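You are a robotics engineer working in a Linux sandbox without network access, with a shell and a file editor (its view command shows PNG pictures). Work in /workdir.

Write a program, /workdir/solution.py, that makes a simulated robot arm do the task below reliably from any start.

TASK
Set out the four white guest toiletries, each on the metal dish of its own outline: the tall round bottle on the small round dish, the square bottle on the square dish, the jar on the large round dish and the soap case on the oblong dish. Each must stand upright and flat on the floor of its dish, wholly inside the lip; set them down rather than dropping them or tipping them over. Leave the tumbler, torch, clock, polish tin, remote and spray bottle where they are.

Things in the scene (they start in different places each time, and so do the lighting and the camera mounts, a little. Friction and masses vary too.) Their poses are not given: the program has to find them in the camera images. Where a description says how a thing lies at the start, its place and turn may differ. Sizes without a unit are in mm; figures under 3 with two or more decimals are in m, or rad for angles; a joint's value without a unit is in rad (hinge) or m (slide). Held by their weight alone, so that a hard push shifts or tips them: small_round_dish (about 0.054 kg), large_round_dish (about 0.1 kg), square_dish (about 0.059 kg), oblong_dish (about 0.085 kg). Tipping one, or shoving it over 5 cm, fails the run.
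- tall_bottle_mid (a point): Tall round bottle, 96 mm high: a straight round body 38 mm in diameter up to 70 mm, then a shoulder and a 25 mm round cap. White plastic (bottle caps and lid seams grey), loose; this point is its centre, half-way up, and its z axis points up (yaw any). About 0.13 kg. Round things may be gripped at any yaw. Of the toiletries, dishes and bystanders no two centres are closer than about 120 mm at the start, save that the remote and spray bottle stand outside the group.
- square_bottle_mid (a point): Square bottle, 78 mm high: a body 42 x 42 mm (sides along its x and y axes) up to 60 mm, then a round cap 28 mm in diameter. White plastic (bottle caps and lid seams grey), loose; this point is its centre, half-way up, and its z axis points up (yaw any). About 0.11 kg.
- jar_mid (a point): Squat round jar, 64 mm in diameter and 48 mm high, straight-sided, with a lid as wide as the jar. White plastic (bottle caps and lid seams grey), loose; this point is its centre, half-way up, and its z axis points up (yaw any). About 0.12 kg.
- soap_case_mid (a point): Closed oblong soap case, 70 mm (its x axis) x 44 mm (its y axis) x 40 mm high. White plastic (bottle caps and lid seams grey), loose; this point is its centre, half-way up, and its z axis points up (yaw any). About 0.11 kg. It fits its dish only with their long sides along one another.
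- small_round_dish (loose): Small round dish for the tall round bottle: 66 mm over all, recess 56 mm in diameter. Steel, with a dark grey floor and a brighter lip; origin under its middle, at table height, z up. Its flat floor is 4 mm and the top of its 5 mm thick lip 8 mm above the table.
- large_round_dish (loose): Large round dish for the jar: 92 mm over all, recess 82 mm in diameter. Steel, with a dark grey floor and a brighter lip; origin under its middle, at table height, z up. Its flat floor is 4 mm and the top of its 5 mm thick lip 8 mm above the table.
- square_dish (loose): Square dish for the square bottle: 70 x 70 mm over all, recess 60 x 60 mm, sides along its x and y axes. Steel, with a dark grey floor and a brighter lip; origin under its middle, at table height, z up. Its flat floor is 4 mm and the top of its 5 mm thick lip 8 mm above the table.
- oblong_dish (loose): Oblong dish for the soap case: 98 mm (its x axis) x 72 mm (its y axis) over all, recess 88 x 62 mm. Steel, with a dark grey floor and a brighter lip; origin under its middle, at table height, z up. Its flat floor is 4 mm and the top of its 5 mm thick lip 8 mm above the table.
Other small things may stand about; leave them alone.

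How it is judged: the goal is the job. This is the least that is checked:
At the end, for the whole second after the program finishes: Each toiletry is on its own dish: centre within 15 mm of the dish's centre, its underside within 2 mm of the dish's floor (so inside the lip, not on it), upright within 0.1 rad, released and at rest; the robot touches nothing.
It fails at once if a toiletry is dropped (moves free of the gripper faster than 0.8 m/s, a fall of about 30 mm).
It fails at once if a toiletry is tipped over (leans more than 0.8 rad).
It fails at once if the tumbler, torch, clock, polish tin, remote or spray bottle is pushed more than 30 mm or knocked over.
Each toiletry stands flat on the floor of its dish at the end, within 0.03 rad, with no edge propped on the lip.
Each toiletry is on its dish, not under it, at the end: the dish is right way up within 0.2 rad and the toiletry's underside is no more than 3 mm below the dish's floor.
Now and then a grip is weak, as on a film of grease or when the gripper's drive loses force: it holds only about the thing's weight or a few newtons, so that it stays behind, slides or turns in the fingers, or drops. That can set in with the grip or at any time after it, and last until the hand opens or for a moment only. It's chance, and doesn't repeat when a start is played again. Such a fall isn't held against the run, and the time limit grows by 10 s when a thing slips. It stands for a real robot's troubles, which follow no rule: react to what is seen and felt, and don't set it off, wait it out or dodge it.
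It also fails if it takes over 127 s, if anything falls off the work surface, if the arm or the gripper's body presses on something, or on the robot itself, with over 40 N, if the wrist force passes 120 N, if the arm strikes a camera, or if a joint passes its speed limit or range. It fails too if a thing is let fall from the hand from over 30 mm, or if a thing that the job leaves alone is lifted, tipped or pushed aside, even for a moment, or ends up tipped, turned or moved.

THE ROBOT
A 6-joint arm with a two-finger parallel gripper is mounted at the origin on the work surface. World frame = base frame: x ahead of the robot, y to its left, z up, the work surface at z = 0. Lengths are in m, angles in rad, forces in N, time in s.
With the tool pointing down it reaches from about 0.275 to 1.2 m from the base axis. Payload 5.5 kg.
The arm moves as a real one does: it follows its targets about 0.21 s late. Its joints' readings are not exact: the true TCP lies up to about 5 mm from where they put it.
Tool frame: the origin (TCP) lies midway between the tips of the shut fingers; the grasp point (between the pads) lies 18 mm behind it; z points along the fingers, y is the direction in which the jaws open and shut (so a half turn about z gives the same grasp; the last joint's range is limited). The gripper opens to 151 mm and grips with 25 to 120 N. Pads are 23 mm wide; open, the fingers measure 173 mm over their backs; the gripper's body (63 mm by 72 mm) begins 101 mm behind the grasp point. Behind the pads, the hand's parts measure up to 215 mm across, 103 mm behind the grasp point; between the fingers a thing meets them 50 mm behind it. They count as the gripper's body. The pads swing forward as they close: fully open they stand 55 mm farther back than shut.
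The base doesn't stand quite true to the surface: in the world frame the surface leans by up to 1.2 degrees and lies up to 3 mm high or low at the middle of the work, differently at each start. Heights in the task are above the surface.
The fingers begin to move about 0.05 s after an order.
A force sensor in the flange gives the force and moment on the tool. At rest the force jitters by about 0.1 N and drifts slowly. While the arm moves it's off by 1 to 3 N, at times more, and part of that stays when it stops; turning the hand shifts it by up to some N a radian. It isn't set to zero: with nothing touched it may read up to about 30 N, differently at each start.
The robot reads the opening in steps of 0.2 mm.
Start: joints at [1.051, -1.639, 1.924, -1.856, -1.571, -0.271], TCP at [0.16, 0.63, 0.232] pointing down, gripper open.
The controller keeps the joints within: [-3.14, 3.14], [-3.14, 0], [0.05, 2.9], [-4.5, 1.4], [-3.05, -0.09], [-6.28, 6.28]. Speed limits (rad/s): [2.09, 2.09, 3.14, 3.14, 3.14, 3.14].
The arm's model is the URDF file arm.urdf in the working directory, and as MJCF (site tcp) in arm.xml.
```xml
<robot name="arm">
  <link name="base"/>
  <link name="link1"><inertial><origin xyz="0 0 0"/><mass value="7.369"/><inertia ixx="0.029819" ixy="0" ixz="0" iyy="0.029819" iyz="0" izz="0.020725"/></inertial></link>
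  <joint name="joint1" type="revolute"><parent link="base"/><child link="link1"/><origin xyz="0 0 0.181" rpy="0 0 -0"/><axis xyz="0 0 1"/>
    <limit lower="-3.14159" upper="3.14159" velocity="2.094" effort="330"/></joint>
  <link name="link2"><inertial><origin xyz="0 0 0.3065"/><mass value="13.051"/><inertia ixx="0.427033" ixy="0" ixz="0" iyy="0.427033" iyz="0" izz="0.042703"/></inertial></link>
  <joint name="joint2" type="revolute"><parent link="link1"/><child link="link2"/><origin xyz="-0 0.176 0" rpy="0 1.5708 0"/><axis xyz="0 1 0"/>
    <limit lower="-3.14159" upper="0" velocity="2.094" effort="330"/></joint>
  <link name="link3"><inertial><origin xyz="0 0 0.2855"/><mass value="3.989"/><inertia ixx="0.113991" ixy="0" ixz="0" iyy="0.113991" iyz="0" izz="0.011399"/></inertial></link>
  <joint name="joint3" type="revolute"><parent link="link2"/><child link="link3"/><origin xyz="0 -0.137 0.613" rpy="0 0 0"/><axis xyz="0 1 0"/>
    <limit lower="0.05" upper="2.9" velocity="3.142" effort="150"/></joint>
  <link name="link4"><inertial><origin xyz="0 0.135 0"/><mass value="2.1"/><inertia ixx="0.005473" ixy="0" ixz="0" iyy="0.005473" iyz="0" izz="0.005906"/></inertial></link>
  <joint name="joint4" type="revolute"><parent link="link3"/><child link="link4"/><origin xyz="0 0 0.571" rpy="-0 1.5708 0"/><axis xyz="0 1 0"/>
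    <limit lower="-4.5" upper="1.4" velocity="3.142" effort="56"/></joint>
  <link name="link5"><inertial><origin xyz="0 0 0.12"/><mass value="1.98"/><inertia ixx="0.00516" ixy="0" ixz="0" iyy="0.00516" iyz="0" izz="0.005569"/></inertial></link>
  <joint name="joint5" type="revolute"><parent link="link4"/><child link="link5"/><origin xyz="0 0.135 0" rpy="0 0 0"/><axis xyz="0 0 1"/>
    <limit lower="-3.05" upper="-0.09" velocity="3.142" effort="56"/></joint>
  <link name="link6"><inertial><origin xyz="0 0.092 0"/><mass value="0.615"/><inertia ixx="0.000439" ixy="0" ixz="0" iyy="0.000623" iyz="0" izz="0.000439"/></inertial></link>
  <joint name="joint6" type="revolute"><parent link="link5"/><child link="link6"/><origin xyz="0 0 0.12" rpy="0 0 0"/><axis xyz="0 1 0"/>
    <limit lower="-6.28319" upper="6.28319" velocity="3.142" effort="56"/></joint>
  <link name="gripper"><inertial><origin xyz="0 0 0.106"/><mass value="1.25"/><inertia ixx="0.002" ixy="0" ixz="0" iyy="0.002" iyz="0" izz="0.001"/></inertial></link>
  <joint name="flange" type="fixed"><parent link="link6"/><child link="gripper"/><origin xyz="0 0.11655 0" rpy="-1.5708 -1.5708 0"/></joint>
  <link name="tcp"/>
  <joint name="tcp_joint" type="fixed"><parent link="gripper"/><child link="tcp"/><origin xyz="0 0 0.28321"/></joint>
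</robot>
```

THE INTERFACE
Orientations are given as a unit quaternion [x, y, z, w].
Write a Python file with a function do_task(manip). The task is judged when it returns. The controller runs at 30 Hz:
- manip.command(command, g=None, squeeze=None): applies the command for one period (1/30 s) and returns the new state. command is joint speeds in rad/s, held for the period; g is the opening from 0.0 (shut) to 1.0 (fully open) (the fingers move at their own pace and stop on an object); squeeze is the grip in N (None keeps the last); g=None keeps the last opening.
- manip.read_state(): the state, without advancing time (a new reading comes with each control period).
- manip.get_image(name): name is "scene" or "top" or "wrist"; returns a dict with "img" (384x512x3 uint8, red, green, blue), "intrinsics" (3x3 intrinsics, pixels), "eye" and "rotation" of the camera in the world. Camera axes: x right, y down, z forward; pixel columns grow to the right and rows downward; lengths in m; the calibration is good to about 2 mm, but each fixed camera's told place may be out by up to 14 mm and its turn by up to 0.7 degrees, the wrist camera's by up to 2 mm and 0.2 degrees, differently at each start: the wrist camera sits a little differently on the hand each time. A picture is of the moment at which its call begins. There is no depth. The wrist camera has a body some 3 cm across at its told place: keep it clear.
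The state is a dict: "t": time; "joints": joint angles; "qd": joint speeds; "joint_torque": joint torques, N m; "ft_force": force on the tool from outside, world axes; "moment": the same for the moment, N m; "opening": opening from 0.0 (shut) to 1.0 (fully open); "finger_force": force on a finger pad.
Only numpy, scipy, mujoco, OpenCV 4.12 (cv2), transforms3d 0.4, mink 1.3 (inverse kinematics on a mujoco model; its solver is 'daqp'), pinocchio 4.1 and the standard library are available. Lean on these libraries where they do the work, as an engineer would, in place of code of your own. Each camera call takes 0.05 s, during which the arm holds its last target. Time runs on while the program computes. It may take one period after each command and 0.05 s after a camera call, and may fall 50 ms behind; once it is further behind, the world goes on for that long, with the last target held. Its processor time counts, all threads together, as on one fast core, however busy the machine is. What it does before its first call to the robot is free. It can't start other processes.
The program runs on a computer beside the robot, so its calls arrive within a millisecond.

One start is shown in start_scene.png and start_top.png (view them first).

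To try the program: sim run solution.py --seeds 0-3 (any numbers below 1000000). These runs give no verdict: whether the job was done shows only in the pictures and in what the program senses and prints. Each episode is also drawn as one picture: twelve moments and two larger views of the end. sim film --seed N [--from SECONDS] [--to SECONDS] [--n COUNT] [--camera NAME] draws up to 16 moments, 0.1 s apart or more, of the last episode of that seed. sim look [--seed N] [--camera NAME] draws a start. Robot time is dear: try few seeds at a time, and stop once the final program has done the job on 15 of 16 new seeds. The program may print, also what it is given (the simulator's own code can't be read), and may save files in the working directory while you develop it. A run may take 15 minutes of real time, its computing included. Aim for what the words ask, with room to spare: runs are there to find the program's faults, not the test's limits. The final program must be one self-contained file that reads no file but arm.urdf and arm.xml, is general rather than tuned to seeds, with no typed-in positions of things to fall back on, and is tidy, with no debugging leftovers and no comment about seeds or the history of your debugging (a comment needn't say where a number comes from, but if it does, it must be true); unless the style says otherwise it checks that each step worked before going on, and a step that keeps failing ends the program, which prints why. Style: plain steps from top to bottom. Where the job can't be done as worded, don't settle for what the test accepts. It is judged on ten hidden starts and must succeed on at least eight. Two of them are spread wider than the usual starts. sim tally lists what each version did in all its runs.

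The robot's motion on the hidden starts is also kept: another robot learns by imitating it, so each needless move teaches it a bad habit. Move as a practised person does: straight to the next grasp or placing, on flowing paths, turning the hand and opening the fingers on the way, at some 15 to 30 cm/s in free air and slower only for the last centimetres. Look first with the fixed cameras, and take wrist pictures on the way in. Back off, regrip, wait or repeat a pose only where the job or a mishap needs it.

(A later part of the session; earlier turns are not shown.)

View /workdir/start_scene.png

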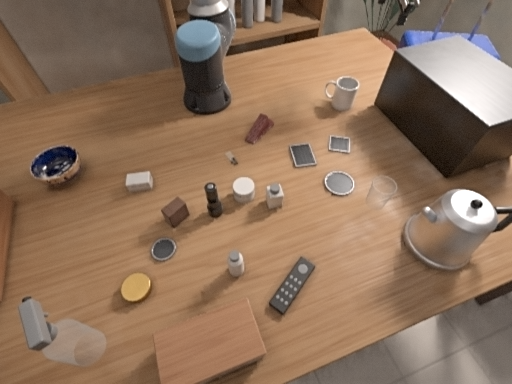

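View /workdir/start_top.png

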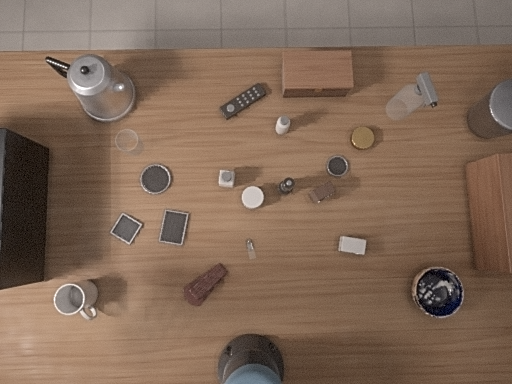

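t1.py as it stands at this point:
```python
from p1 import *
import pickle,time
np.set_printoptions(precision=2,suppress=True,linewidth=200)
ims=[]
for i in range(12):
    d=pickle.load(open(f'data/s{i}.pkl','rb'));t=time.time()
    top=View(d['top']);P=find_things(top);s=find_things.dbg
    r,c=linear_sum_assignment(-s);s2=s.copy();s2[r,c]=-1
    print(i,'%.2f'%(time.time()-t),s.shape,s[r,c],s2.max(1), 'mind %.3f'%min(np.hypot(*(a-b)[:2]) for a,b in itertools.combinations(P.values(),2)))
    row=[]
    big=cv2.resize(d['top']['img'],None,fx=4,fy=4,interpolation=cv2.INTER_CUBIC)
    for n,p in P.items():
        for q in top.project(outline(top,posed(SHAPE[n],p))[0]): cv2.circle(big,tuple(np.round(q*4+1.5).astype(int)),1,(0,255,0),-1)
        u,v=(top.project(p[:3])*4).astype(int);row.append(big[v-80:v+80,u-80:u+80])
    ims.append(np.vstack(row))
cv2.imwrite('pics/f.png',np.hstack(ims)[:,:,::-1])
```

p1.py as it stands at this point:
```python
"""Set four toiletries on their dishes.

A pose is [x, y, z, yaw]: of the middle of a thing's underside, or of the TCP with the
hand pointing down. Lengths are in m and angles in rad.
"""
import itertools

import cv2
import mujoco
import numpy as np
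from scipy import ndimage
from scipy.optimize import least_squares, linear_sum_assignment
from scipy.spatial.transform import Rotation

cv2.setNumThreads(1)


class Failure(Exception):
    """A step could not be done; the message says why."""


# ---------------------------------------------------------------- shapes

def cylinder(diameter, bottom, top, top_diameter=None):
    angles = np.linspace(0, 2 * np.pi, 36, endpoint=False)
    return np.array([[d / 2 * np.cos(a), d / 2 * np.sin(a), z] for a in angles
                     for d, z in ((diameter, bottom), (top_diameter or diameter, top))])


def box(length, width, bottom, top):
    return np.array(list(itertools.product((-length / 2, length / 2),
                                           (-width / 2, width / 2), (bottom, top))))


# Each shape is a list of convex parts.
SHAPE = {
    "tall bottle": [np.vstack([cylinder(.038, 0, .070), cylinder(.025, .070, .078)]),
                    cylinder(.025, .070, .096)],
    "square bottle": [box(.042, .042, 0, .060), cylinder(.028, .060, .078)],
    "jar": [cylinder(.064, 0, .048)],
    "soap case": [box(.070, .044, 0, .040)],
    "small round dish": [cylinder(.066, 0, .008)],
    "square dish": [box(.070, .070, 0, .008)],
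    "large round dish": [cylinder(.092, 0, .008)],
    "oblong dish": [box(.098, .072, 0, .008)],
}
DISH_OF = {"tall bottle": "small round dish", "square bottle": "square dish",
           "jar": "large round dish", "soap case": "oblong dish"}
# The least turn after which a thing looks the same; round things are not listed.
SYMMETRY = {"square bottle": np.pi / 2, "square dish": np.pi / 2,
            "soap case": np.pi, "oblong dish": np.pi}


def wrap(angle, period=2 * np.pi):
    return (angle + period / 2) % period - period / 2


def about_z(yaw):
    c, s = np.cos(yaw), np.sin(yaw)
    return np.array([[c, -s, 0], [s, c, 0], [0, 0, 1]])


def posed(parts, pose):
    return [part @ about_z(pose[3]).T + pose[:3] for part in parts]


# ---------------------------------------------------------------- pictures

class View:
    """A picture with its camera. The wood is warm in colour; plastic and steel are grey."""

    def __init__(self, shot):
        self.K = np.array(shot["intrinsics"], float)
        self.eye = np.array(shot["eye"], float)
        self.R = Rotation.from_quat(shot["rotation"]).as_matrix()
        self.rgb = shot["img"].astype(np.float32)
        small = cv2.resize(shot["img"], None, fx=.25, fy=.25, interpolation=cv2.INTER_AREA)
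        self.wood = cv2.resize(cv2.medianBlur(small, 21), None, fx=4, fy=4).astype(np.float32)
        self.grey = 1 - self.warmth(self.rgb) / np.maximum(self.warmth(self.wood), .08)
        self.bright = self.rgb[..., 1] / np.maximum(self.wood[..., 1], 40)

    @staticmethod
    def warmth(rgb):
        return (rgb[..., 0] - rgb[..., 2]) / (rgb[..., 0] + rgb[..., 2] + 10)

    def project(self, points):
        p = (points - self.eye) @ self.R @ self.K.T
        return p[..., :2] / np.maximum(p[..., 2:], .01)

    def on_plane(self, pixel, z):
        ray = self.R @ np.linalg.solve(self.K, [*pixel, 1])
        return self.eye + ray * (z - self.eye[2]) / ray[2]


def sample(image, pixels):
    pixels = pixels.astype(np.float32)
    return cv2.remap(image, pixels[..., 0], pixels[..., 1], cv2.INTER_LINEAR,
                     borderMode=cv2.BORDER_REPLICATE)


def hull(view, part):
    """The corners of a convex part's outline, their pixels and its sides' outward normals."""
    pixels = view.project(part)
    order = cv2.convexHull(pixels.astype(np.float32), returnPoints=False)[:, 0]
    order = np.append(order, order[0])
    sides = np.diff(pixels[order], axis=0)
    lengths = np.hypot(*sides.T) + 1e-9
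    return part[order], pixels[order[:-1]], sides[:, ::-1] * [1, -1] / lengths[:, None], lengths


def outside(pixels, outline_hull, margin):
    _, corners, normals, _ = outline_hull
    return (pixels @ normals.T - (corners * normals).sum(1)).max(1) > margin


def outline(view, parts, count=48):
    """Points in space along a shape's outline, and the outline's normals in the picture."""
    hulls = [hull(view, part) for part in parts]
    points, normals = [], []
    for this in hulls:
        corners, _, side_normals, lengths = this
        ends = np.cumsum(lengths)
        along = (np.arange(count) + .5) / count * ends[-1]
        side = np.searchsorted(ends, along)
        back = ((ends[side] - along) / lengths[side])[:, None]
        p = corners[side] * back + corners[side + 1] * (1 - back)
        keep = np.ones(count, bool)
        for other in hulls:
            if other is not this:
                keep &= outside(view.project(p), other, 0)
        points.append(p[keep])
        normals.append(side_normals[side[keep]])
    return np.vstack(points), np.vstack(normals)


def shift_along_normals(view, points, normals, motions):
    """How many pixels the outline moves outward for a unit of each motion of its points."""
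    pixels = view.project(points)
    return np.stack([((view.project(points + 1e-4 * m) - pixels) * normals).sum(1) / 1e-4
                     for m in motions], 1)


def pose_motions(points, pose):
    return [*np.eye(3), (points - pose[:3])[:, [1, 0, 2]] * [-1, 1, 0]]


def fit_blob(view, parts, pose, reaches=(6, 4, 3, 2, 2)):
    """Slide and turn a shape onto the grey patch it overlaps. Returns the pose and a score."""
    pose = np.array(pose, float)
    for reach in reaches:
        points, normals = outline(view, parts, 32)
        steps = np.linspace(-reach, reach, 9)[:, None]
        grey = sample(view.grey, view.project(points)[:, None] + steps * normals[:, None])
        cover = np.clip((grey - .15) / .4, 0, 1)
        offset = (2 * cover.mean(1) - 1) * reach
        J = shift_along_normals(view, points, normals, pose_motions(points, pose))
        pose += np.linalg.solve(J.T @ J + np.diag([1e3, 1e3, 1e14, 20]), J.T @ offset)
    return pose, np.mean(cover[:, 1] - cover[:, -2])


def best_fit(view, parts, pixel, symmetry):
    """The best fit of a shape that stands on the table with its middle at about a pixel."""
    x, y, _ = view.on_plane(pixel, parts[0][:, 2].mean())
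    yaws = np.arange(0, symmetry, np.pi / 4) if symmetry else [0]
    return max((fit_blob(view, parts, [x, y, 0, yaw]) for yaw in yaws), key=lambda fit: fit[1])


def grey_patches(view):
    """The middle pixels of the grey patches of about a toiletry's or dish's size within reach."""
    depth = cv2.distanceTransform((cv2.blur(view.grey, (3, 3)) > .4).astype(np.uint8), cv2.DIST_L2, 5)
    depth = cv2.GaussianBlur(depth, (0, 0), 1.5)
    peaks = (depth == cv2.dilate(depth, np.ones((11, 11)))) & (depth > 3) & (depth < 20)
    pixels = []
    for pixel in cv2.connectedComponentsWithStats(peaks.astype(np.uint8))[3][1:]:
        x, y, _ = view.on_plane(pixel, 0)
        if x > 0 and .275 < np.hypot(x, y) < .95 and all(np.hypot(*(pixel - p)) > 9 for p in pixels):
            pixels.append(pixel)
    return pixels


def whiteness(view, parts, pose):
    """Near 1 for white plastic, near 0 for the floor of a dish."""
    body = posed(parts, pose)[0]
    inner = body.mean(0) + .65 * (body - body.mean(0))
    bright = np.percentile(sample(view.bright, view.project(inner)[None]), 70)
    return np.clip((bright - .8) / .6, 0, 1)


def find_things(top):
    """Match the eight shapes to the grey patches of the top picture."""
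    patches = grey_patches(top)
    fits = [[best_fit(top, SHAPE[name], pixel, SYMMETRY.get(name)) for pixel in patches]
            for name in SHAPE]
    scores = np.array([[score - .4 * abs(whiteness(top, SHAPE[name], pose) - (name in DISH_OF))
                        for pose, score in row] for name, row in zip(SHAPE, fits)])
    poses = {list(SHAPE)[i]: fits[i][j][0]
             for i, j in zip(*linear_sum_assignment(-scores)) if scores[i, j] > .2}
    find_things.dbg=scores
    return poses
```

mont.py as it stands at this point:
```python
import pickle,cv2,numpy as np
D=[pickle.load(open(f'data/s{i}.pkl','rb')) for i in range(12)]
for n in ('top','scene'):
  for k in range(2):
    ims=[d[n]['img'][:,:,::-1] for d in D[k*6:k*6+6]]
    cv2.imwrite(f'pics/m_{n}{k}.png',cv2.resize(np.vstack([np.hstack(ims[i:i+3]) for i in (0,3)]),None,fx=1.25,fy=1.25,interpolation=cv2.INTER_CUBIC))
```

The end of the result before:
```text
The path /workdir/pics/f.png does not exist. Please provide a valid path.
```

```bash
cd /workdir; cat > t0.py <<'E'
from p1 import *
import pickle
np.set_printoptions(precision=2,suppress=True,linewidth=200)
d=pickle.load(open(f'data/s0.pkl','rb'))
top=View(d['top']);print(np.array(grey_patches(top)).T);find_things(top);print(find_things.dbg)
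p,n=outline(top,posed(SHAPE['jar'],np.array([.5,0,0,0])),8);q=top.project(p);print(q-q.mean(0),n)
E
python t0.py
```

```text
[[227.  246.   98.  153.  347.  318.  363.  221.    0.  100.  328.  369.    0.  152.   69. ]
 [108.  111.  114.  153.  153.  155.  179.  181.  206.5 211.  214.  215.  229.  258.  296. ]]
[[-0.4  -0.4  -0.12 -0.4  -0.01  0.    0.   -0.4   0.   -0.33 -0.34  0.    0.   -0.4  -0.23]
 [-0.17 -0.15 -0.36 -0.2  -0.21 -0.21 -0.21 -0.16 -0.22 -0.16 -0.19 -0.21 -0.21 -0.17 -0.23]
 [-0.13 -0.13 -0.05 -0.24  0.09  0.16  0.16 -0.16  0.16 -0.16 -0.12  0.11  0.16 -0.17 -0.03]
 [-0.19 -0.22 -0.39 -0.24 -0.24 -0.24 -0.26 -0.22 -0.22 -0.11 -0.23 -0.25 -0.25 -0.19 -0.27]
 [-0.02 -0.    0.06 -0.09 -0.25  0.01 -0.    0.15 -0.25  0.05  0.01 -0.03 -0.25  0.01 -0.01]
 [-0.14 -0.14 -0.09 -0.2  -0.38 -0.13 -0.18 -0.13 -0.38 -0.09 -0.12 -0.15 -0.38 -0.15 -0.17]
 [-0.1  -0.09 -0.01 -0.16 -0.34 -0.09 -0.1  -0.05 -0.34 -0.03 -0.09 -0.06 -0.34 -0.11 -0.09]
 [-0.13 -0.13 -0.13 -0.2  -0.26 -0.13 -0.12 -0.11 -0.38 -0.08 -0.14 -0.14 -0.18 -0.19 -0.15]]
[[ 10.37   3.5 ]
 [  5.19  10.29]
 [ -3.34  10.95]
 [ -9.47   4.98]
 [-10.59  -3.52]
 [ -5.21 -10.18]
 [  3.34 -10.89]
 [  9.69  -5.14]] [[ 0.97  0.25]
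 [ 0.43  0.9 ]
 [-0.41  0.91]
 [-0.9   0.43]
 [-0.97 -0.25]
 [-0.43 -0.9 ]
 [ 0.24 -0.97]
 [ 0.9  -0.44]]
```

```bash
cd /workdir; cat > t0.py <<'E'
from p1 import *
import pickle
np.set_printoptions(precision=3,suppress=True,linewidth=200)
d=pickle.load(open(f'data/s0.pkl','rb'))
top=View(d['top'])
x,y,_=top.on_plane((318,155),.024);pose=np.array([x,y,0,0])
for r in range(1,6): print(fit_blob(top,SHAPE['jar'],pose,(6,4,3,2,2)[:r]))
E
python t0.py; grep -n "outline(view, parts, 32)" p1.py
```

```text
(array([ 0.622, -0.219,  0.   , -0.003]), np.float32(0.2883759))
(array([ 0.615, -0.22 ,  0.   , -0.005]), np.float32(0.27734894))
(array([ 0.609, -0.221,  0.   , -0.008]), np.float32(0.25563523))
(array([ 0.605, -0.221,  0.   , -0.01 ]), np.float32(0.16436401))
(array([ 0.601, -0.222,  0.   , -0.012]), np.float32(0.16436401))
151:        points, normals = outline(view, parts, 32)
```

```bash
cd /workdir; cat >> t0.py <<'E'
p,n=outline(top,posed(SHAPE['jar'],pose),8)
px=top.project(p)[:,None]+np.linspace(-4,4,9)[:,None]*n[:,None]
print(sample(top.grey,px))
E
python t0.py | tail -8; sed -n 147,160p p1.py
```

```text
[[ 0.862  0.858  0.842  0.808  0.641  0.114 -0.023 -0.106 -0.132]
 [ 0.857  0.835  0.791  0.585  0.254  0.049 -0.038 -0.029 -0.066]
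 [ 0.847  0.809  0.743  0.681  0.543  0.264  0.083  0.081  0.062]
 [ 0.84   0.819  0.776  0.727  0.569  0.202  0.031  0.017 -0.043]
 [ 0.866  0.846  0.815  0.73   0.521  0.218  0.09   0.053  0.005]
 [ 0.863  0.839  0.792  0.686  0.41   0.03   0.022  0.016 -0.031]
 [ 0.859  0.825  0.774  0.623  0.25   0.071 -0.068 -0.036 -0.015]
 [ 0.864  0.85   0.823  0.713  0.197 -0.083 -0.101 -0.12  -0.203]]
def fit_blob(view, parts, pose, reaches=(6, 4, 3, 2, 2)):
    """Slide and turn a shape onto the grey patch it overlaps. Returns the pose and a score."""
    pose = np.array(pose, float)
    for reach in reaches:
        points, normals = outline(view, parts, 32)
        steps = np.linspace(-reach, reach, 9)[:, None]
        grey = sample(view.grey, view.project(points)[:, None] + steps * normals[:, None])
        cover = np.clip((grey - .15) / .4, 0, 1)
        offset = (2 * cover.mean(1) - 1) * reach
        J = shift_along_normals(view, points, normals, pose_motions(points, pose))
        pose += np.linalg.solve(J.T @ J + np.diag([1e3, 1e3, 1e14, 20]), J.T @ offset)
    return pose, np.mean(cover[:, 1] - cover[:, -2])
```

```bash
cd /workdir; sed -i 's/outline(view, parts, 32)/outline(view, posed(parts, pose), 32)/' p1.py; python t1.py
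```

View /workdir/pics/f.png

```text
0 0.26 (8, 15) [1.   0.99 1.   1.   0.99 0.94 0.98 0.94] [0.4  0.63 0.48 0.43 0.24 0.41 0.43 0.29] mind 0.082
1 0.29 (8, 16) [0.72 0.94 0.89 0.98 0.98 0.94 1.   0.96] [0.46 0.59 0.48 0.45 0.56 0.43 0.41 0.28] mind 0.138
2 0.29 (8, 17) [0.93 0.76 1.   0.96 0.99 0.94 0.98 0.96] [0.68 0.59 0.55 0.47 0.25 0.35 0.4  0.35] mind 0.104
3 0.21 (8, 12) [0.69 0.83 0.99 0.88 0.99 0.95 0.98 0.99] [0.48 0.58 0.55 0.42 0.33 0.4  0.41 0.35] mind 0.119
4 0.22 (8, 13) [1.   0.99 1.   0.88 0.99 1.   0.96 0.98] [0.42 0.47 0.46 0.4  0.6  0.41 0.45 0.32] mind 0.083
5 0.22 (8, 13) [0.75 0.81 1.   1.   0.97 0.86 0.98 0.94] [0.52 0.46 0.29 0.45 0.59 0.45 0.29 0.24] mind 0.098
6 0.20 (8, 12) [0.8  0.84 0.97 1.   1.   0.99 0.99 1.  ] [0.36 0.49 0.31 0.43 0.46 0.46 0.31 0.28] mind 0.098
7 0.27 (8, 10) [0.97 0.8  1.   0.87 1.   0.98 0.99 0.98] [0.45 0.59 0.45 0.39 0.6  0.47 0.35 0.33] mind 0.116
8 0.25 (8, 15) [0.99 1.   1.   1.   0.95 0.96 0.95 0.93] [0.4  0.62 0.49 0.4  0.6  0.43 0.54 0.26] mind 0.113
9 0.21 (8, 13) [0.79 0.57 1.   1.   0.98 0.96 0.98 0.99] [0.53 0.52 0.47 0.38 0.58 0.49 0.4  0.33] mind 0.085
10 0.25 (8, 15) [1.   0.99 0.97 0.99 0.99 0.88 0.96 0.96] [0.44 0.57 0.31 0.4  0.5  0.45 0.28 0.29] mind 0.121
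11 0.20 (8, 12) [0.91 0.99 1.   0.97 0.98 0.98 0.98 0.96] [0.44 0.54 0.51 0.43 0.32 0.47 0.31 0.23] mind 0.116
```

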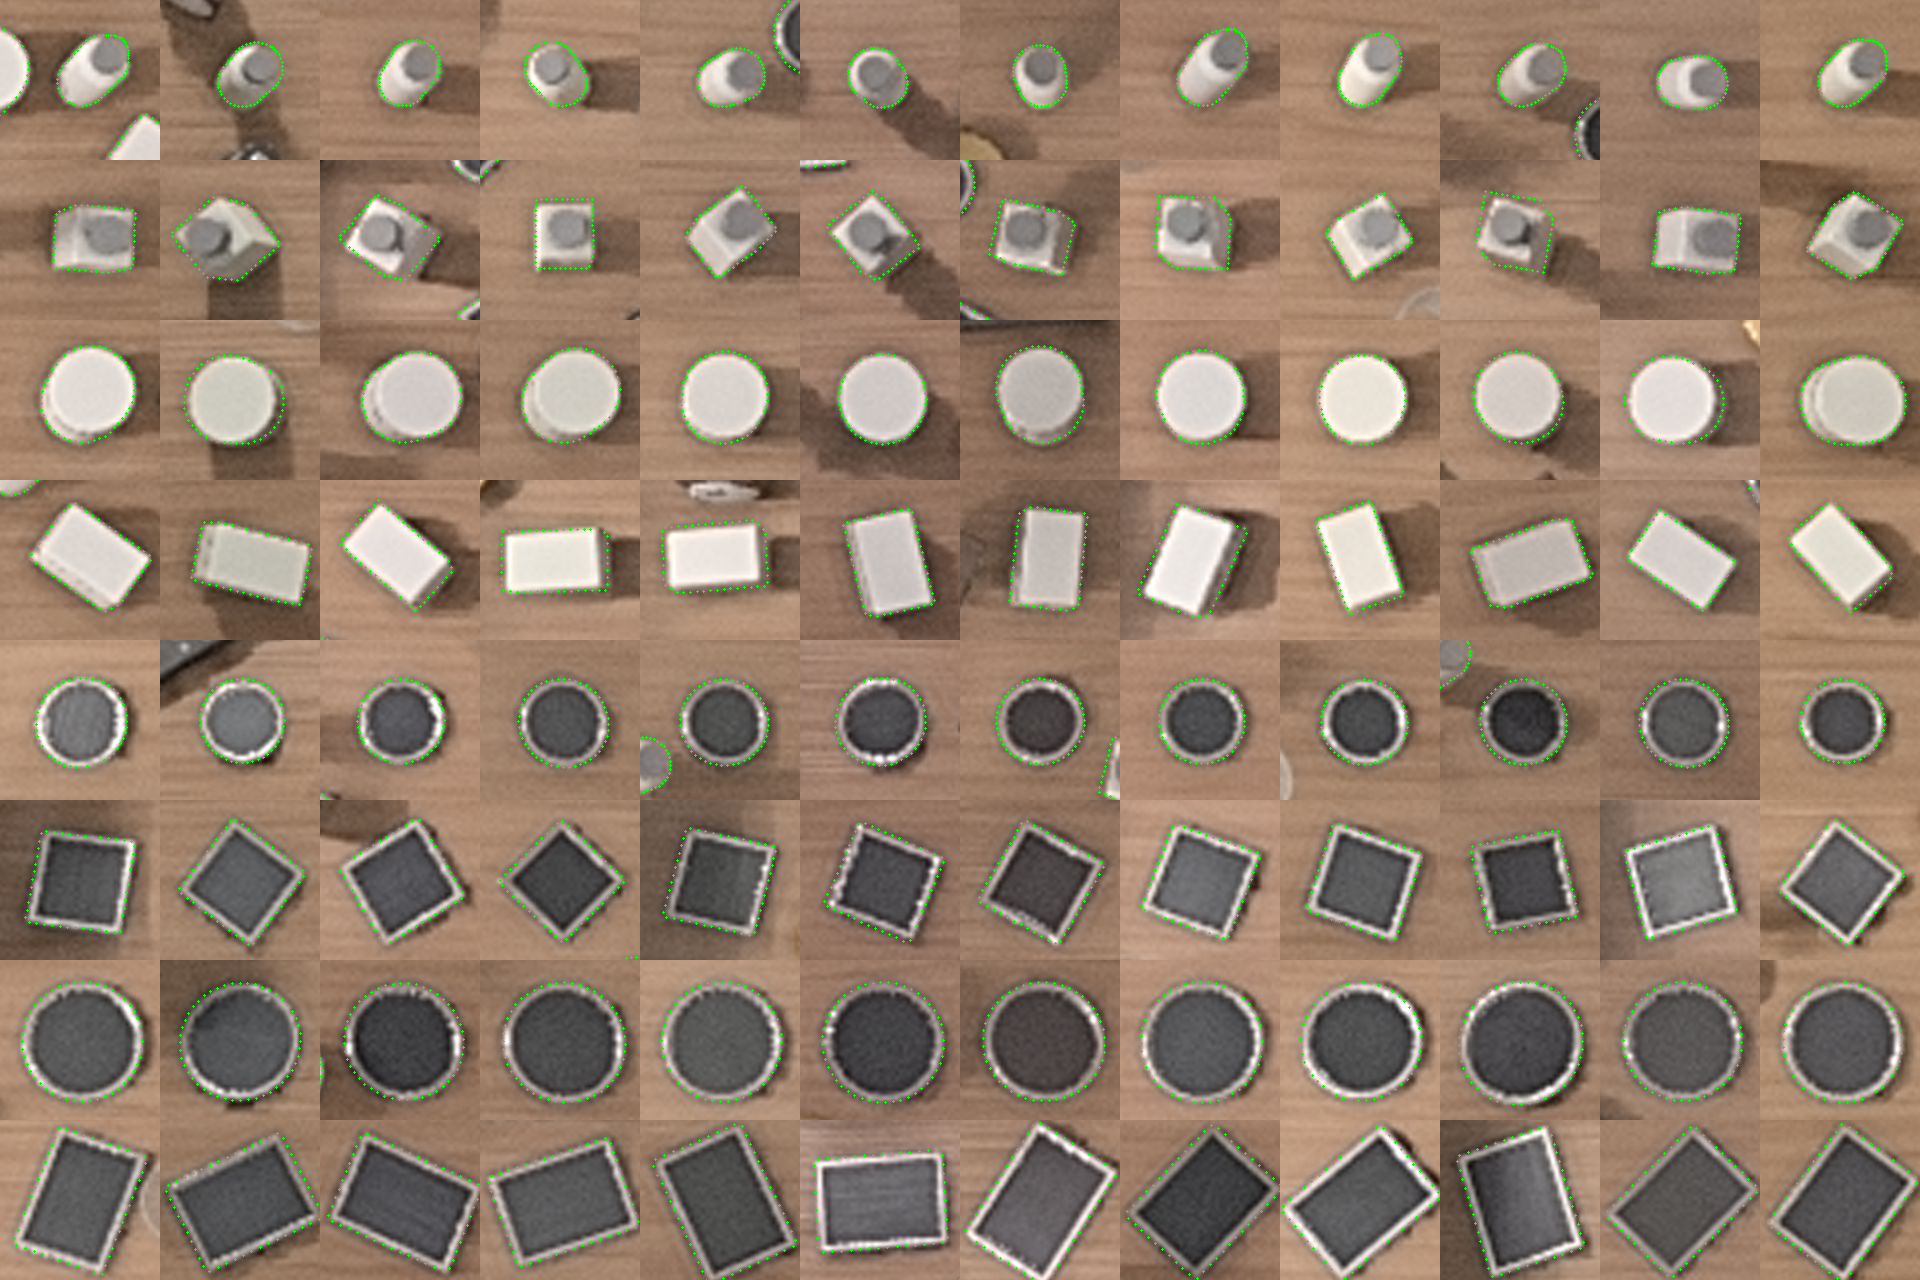

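```bash
cd /workdir; python - <<'E'
s=open('p1.py').read()
s=s[:s.index('def whiteness')]+'''def whiteness(view, parts, pose):
    """Near 1 for white plastic, near 0 for the floor of a dish."""
    body = posed(parts, pose)[0]
    inner = body.mean(0) + .7 * (outline(view, [body])[0] - body.mean(0))
    bright = np.percentile(sample(view.bright, view.project(inner)[None]), 85)
    return np.clip((bright - .8) / .5, 0, 1)


def match(scores):
    """The patch that goes with each shape, no patch being used twice."""
    return [(i, j) for i, j in zip(*linear_sum_assignment(-scores)) if scores[i, j] > .2]


def align_camera(view, poses):
    """Correct a fixed camera's told pose so that it sees the things at the given poses."""
    points, pixels = [], []
    for name, pose in poses.items():
        seen, score = fit_blob(view, SHAPE[name], pose, (9, 9, 6, 6, 4, 3, 2, 2))
        if score > .5:
            middle = SHAPE[name][0].mean(0)
            points.append(pose[:3] + middle)
            pixels.append(view.project(seen[:3] + middle))
    eye, R = view.eye, view.R

    def misfit(change):
        view.eye, view.R = eye + change[:3], R @ Rotation.from_rotvec(change[3:]).as_matrix()
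        return np.append(view.project(np.array(points)) - pixels, change / .03)

    if points:
        misfit(least_squares(misfit, np.zeros(6), loss="soft_l1", x_scale=.01).x)


def find_things(top, scene):
    """Match the shapes to the top picture's grey patches, with the scene picture as a check."""
    names, patches = list(SHAPE), grey_patches(top)
    fits = [[best_fit(top, SHAPE[name], pixel, SYMMETRY.get(name)) for pixel in patches]
            for name in names]
    scores = np.array([[score - .4 * abs(whiteness(top, SHAPE[name], pose) - (name in DISH_OF))
                        for pose, score in row] for name, row in zip(names, fits)])
    align_camera(scene, {names[i]: fits[i][j][0] for i, j in match(scores)})
    for i, j in np.argwhere(scores > .2):
        scores[i, j] += .5 * fit_blob(scene, SHAPE[names[i]], fits[i][j][0], (2, 2))[1]
    find_things.dbg=scores
    return {names[i]: fits[i][j][0] for i, j in match(scores)}


# ---------------------------------------------------------------- obstacles

CELL = .005
GRID = np.stack(np.meshgrid(np.arange(-.1, 1.05, CELL), np.arange(-.85, .85, CELL),
                            indexing="ij"), -1)
LEVELS = np.arange(0, .31, .01)


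def not_table(view, poses):
    """Which pixels may show something other than bare wood or a dish."""
    rgb = cv2.GaussianBlur(view.rgb, (0, 0), .8)
    wood_warmth = view.warmth(view.wood)
    middle = view.rgb[130:260, 130:380].reshape(-1, 3)
    mask = ((cv2.GaussianBlur(view.grey, (0, 0), 1) > .11) | (rgb[..., 1] < .7 * view.wood[..., 1])
            | (view.warmth(rgb) > 1.35 * wood_warmth)
            | (rgb[..., 0] < .45 * np.median(middle[:, 0]))
            | (view.warmth(rgb) < .3 * np.median(view.warmth(middle))))
    mask = cv2.morphologyEx(mask.astype(np.uint8), cv2.MORPH_CLOSE, np.ones((5, 5)))
    _, gaps, stats, _ = cv2.connectedComponentsWithStats(1 - mask, connectivity=4)
    mask[stats[gaps, cv2.CC_STAT_AREA] < 600] = 1
    return mask


def height_map(top, scene, poses):
    """How high something may stand on each cell, by carving space with both fixed pictures."""
    heights = np.zeros(GRID.shape[:2])
    solid = np.ones(GRID.shape[:2], bool)
    masks = [(view, not_table(view, poses)) for view in (top, scene)]
    for z in LEVELS[1:]:
        for view, mask in masks:
            origin = np.append(GRID[0, 0], z) - view.eye
            to_pixels = view.K @ view.R.T @ np.column_stack([[0, CELL, 0], [CELL, 0, 0], origin])
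            solid &= cv2.warpPerspective(mask, to_pixels, solid.shape[::-1], borderValue=1,
                                         flags=cv2.WARP_INVERSE_MAP | cv2.INTER_NEAREST) > 0
        heights[solid] = z
        solid = ndimage.binary_dilation(solid)
    return heights
'''
open('p1.py','w').write(s)
E
cat > t2.py <<'E'
from p1 import *
import pickle,time
np.set_printoptions(precision=2,suppress=True,linewidth=200)
ims=[];ms=[]
for i in range(12):
    d=pickle.load(open(f'data/s{i}.pkl','rb'));t=time.time()
    top=View(d['top']);sc=View(d['scene']);P=find_things(top,sc);s=find_things.dbg
    H=height_map(top,sc,P)
    r,c=linear_sum_assignment(-s);s2=s.copy();s2[r,c]=-1
    print(i,'%.2f'%(time.time()-t),s[r,c],s2.max(1),(sc.eye-d['scene']['eye'])*1e3)
    im=cv2.applyColorMap((H/.3*255).astype('u1'),cv2.COLORMAP_TURBO)[::-1,::-1][10:-30,10:-10]
    im=cv2.resize(im,None,fx=2,fy=2,interpolation=0);Hh=H[::-1,::-1][10:-30,10:-10]
    L,n=ndimage.label(Hh>.035)
    for k in range(1,n+1):
        a,b=np.argwhere(L==k).mean(0);cv2.putText(im,'%d'%round(Hh[L==k].max()*100),(int(b*2+12),int(a*2)),0,.4,(255,255,255))
    ims.append(im)
    if i in(0,5,9): ms.append(np.vstack([np.where(not_table(v,P)[...,None],v.rgb*[.6,1.3,.6],v.rgb).clip(0,255)[...,::-1] for v in (top,sc)]))
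cv2.imwrite('pics/f.png',np.vstack([np.hstack(ims[i:i+3]) for i in (0,3,6,9)]))
cv2.imwrite('pics/g.png',np.hstack(ms).astype('u1'))
E
python t2.py
```

View /workdir/pics/f.png

View /workdir/pics/g.png

```text
0 0.45 [1.29 1.45 1.46 1.41 1.44 1.44 1.46 1.36] [0.68 0.76 0.9  0.57 0.49 0.57 0.4  0.44] [14.51  5.38 -9.91]
1 0.36 [1.33 1.43 1.26 1.47 1.45 1.38 1.49 1.41] [0.96 0.69 0.92 0.71 0.72 0.66 0.06 0.2 ] [-20.01  18.52   3.15]
2 0.37 [1.42 1.19 1.48 1.38 1.48 1.37 1.48 1.44] [0.93 0.81 0.7  0.64 0.49 0.58 0.34 0.35] [26.05 -7.19 11.35]
3 0.29 [1.23 1.13 1.43 1.21 1.42 1.44 1.47 1.4 ] [0.85 0.73 0.75 0.64 0.52 0.65 0.39 0.47] [ 17.95 -10.42   2.39]
4 0.30 [1.35 1.41 1.38 1.16 1.48 1.4  1.42 1.37] [0.91 0.73 0.7  0.48 0.81 0.6  0.41 0.2 ] [ -4.52  -6.91 -20.49]
5 0.30 [1.43 1.19 1.44 1.49 1.41 1.31 1.47 1.41] [0.91 0.82 0.53 0.64 0.83 0.68 0.26 0.42] [-7.21  0.24 -9.07]
6 0.28 [1.21 0.92 1.29 1.41 1.45 1.32 1.49 1.43] [ 0.64  0.75  0.58  0.66  0.63  0.58 -0.04  0.39] [-1.27 -2.49 -7.04]
7 0.25 [1.36 1.04 1.4  1.15 1.49 1.41 1.46 1.46] [0.83 0.76 0.71 0.56 0.83 0.74 0.37 0.44] [ 6.82 -1.2  -5.03]
8 0.40 [1.36 1.31 1.35 1.29 1.44 1.42 1.43 1.38] [0.75 0.8  0.79 0.57 0.78 0.59 0.4  0.42] [ -0.68 -12.22   3.37]
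9 0.30 [1.3  0.78 1.38 1.49 1.46 1.45 1.43 1.43] [0.85 0.59 0.65 0.46 0.78 0.76 0.37 0.43] [23.94 -2.63 -3.46]
10 0.34 [1.39 1.38 1.29 1.41 1.44 1.34 1.45 1.43] [0.71 0.84 0.73 0.63 0.63 0.68 0.12 0.4 ] [-6.77 -4.58 -4.7 ]
11 0.29 [1.39 1.42 1.46 1.34 1.48 1.42 1.47 1.45] [0.86 0.71 0.71 0.53 0.6  0.7  0.25 0.44] [ 0.3   2.18 -0.26]
```

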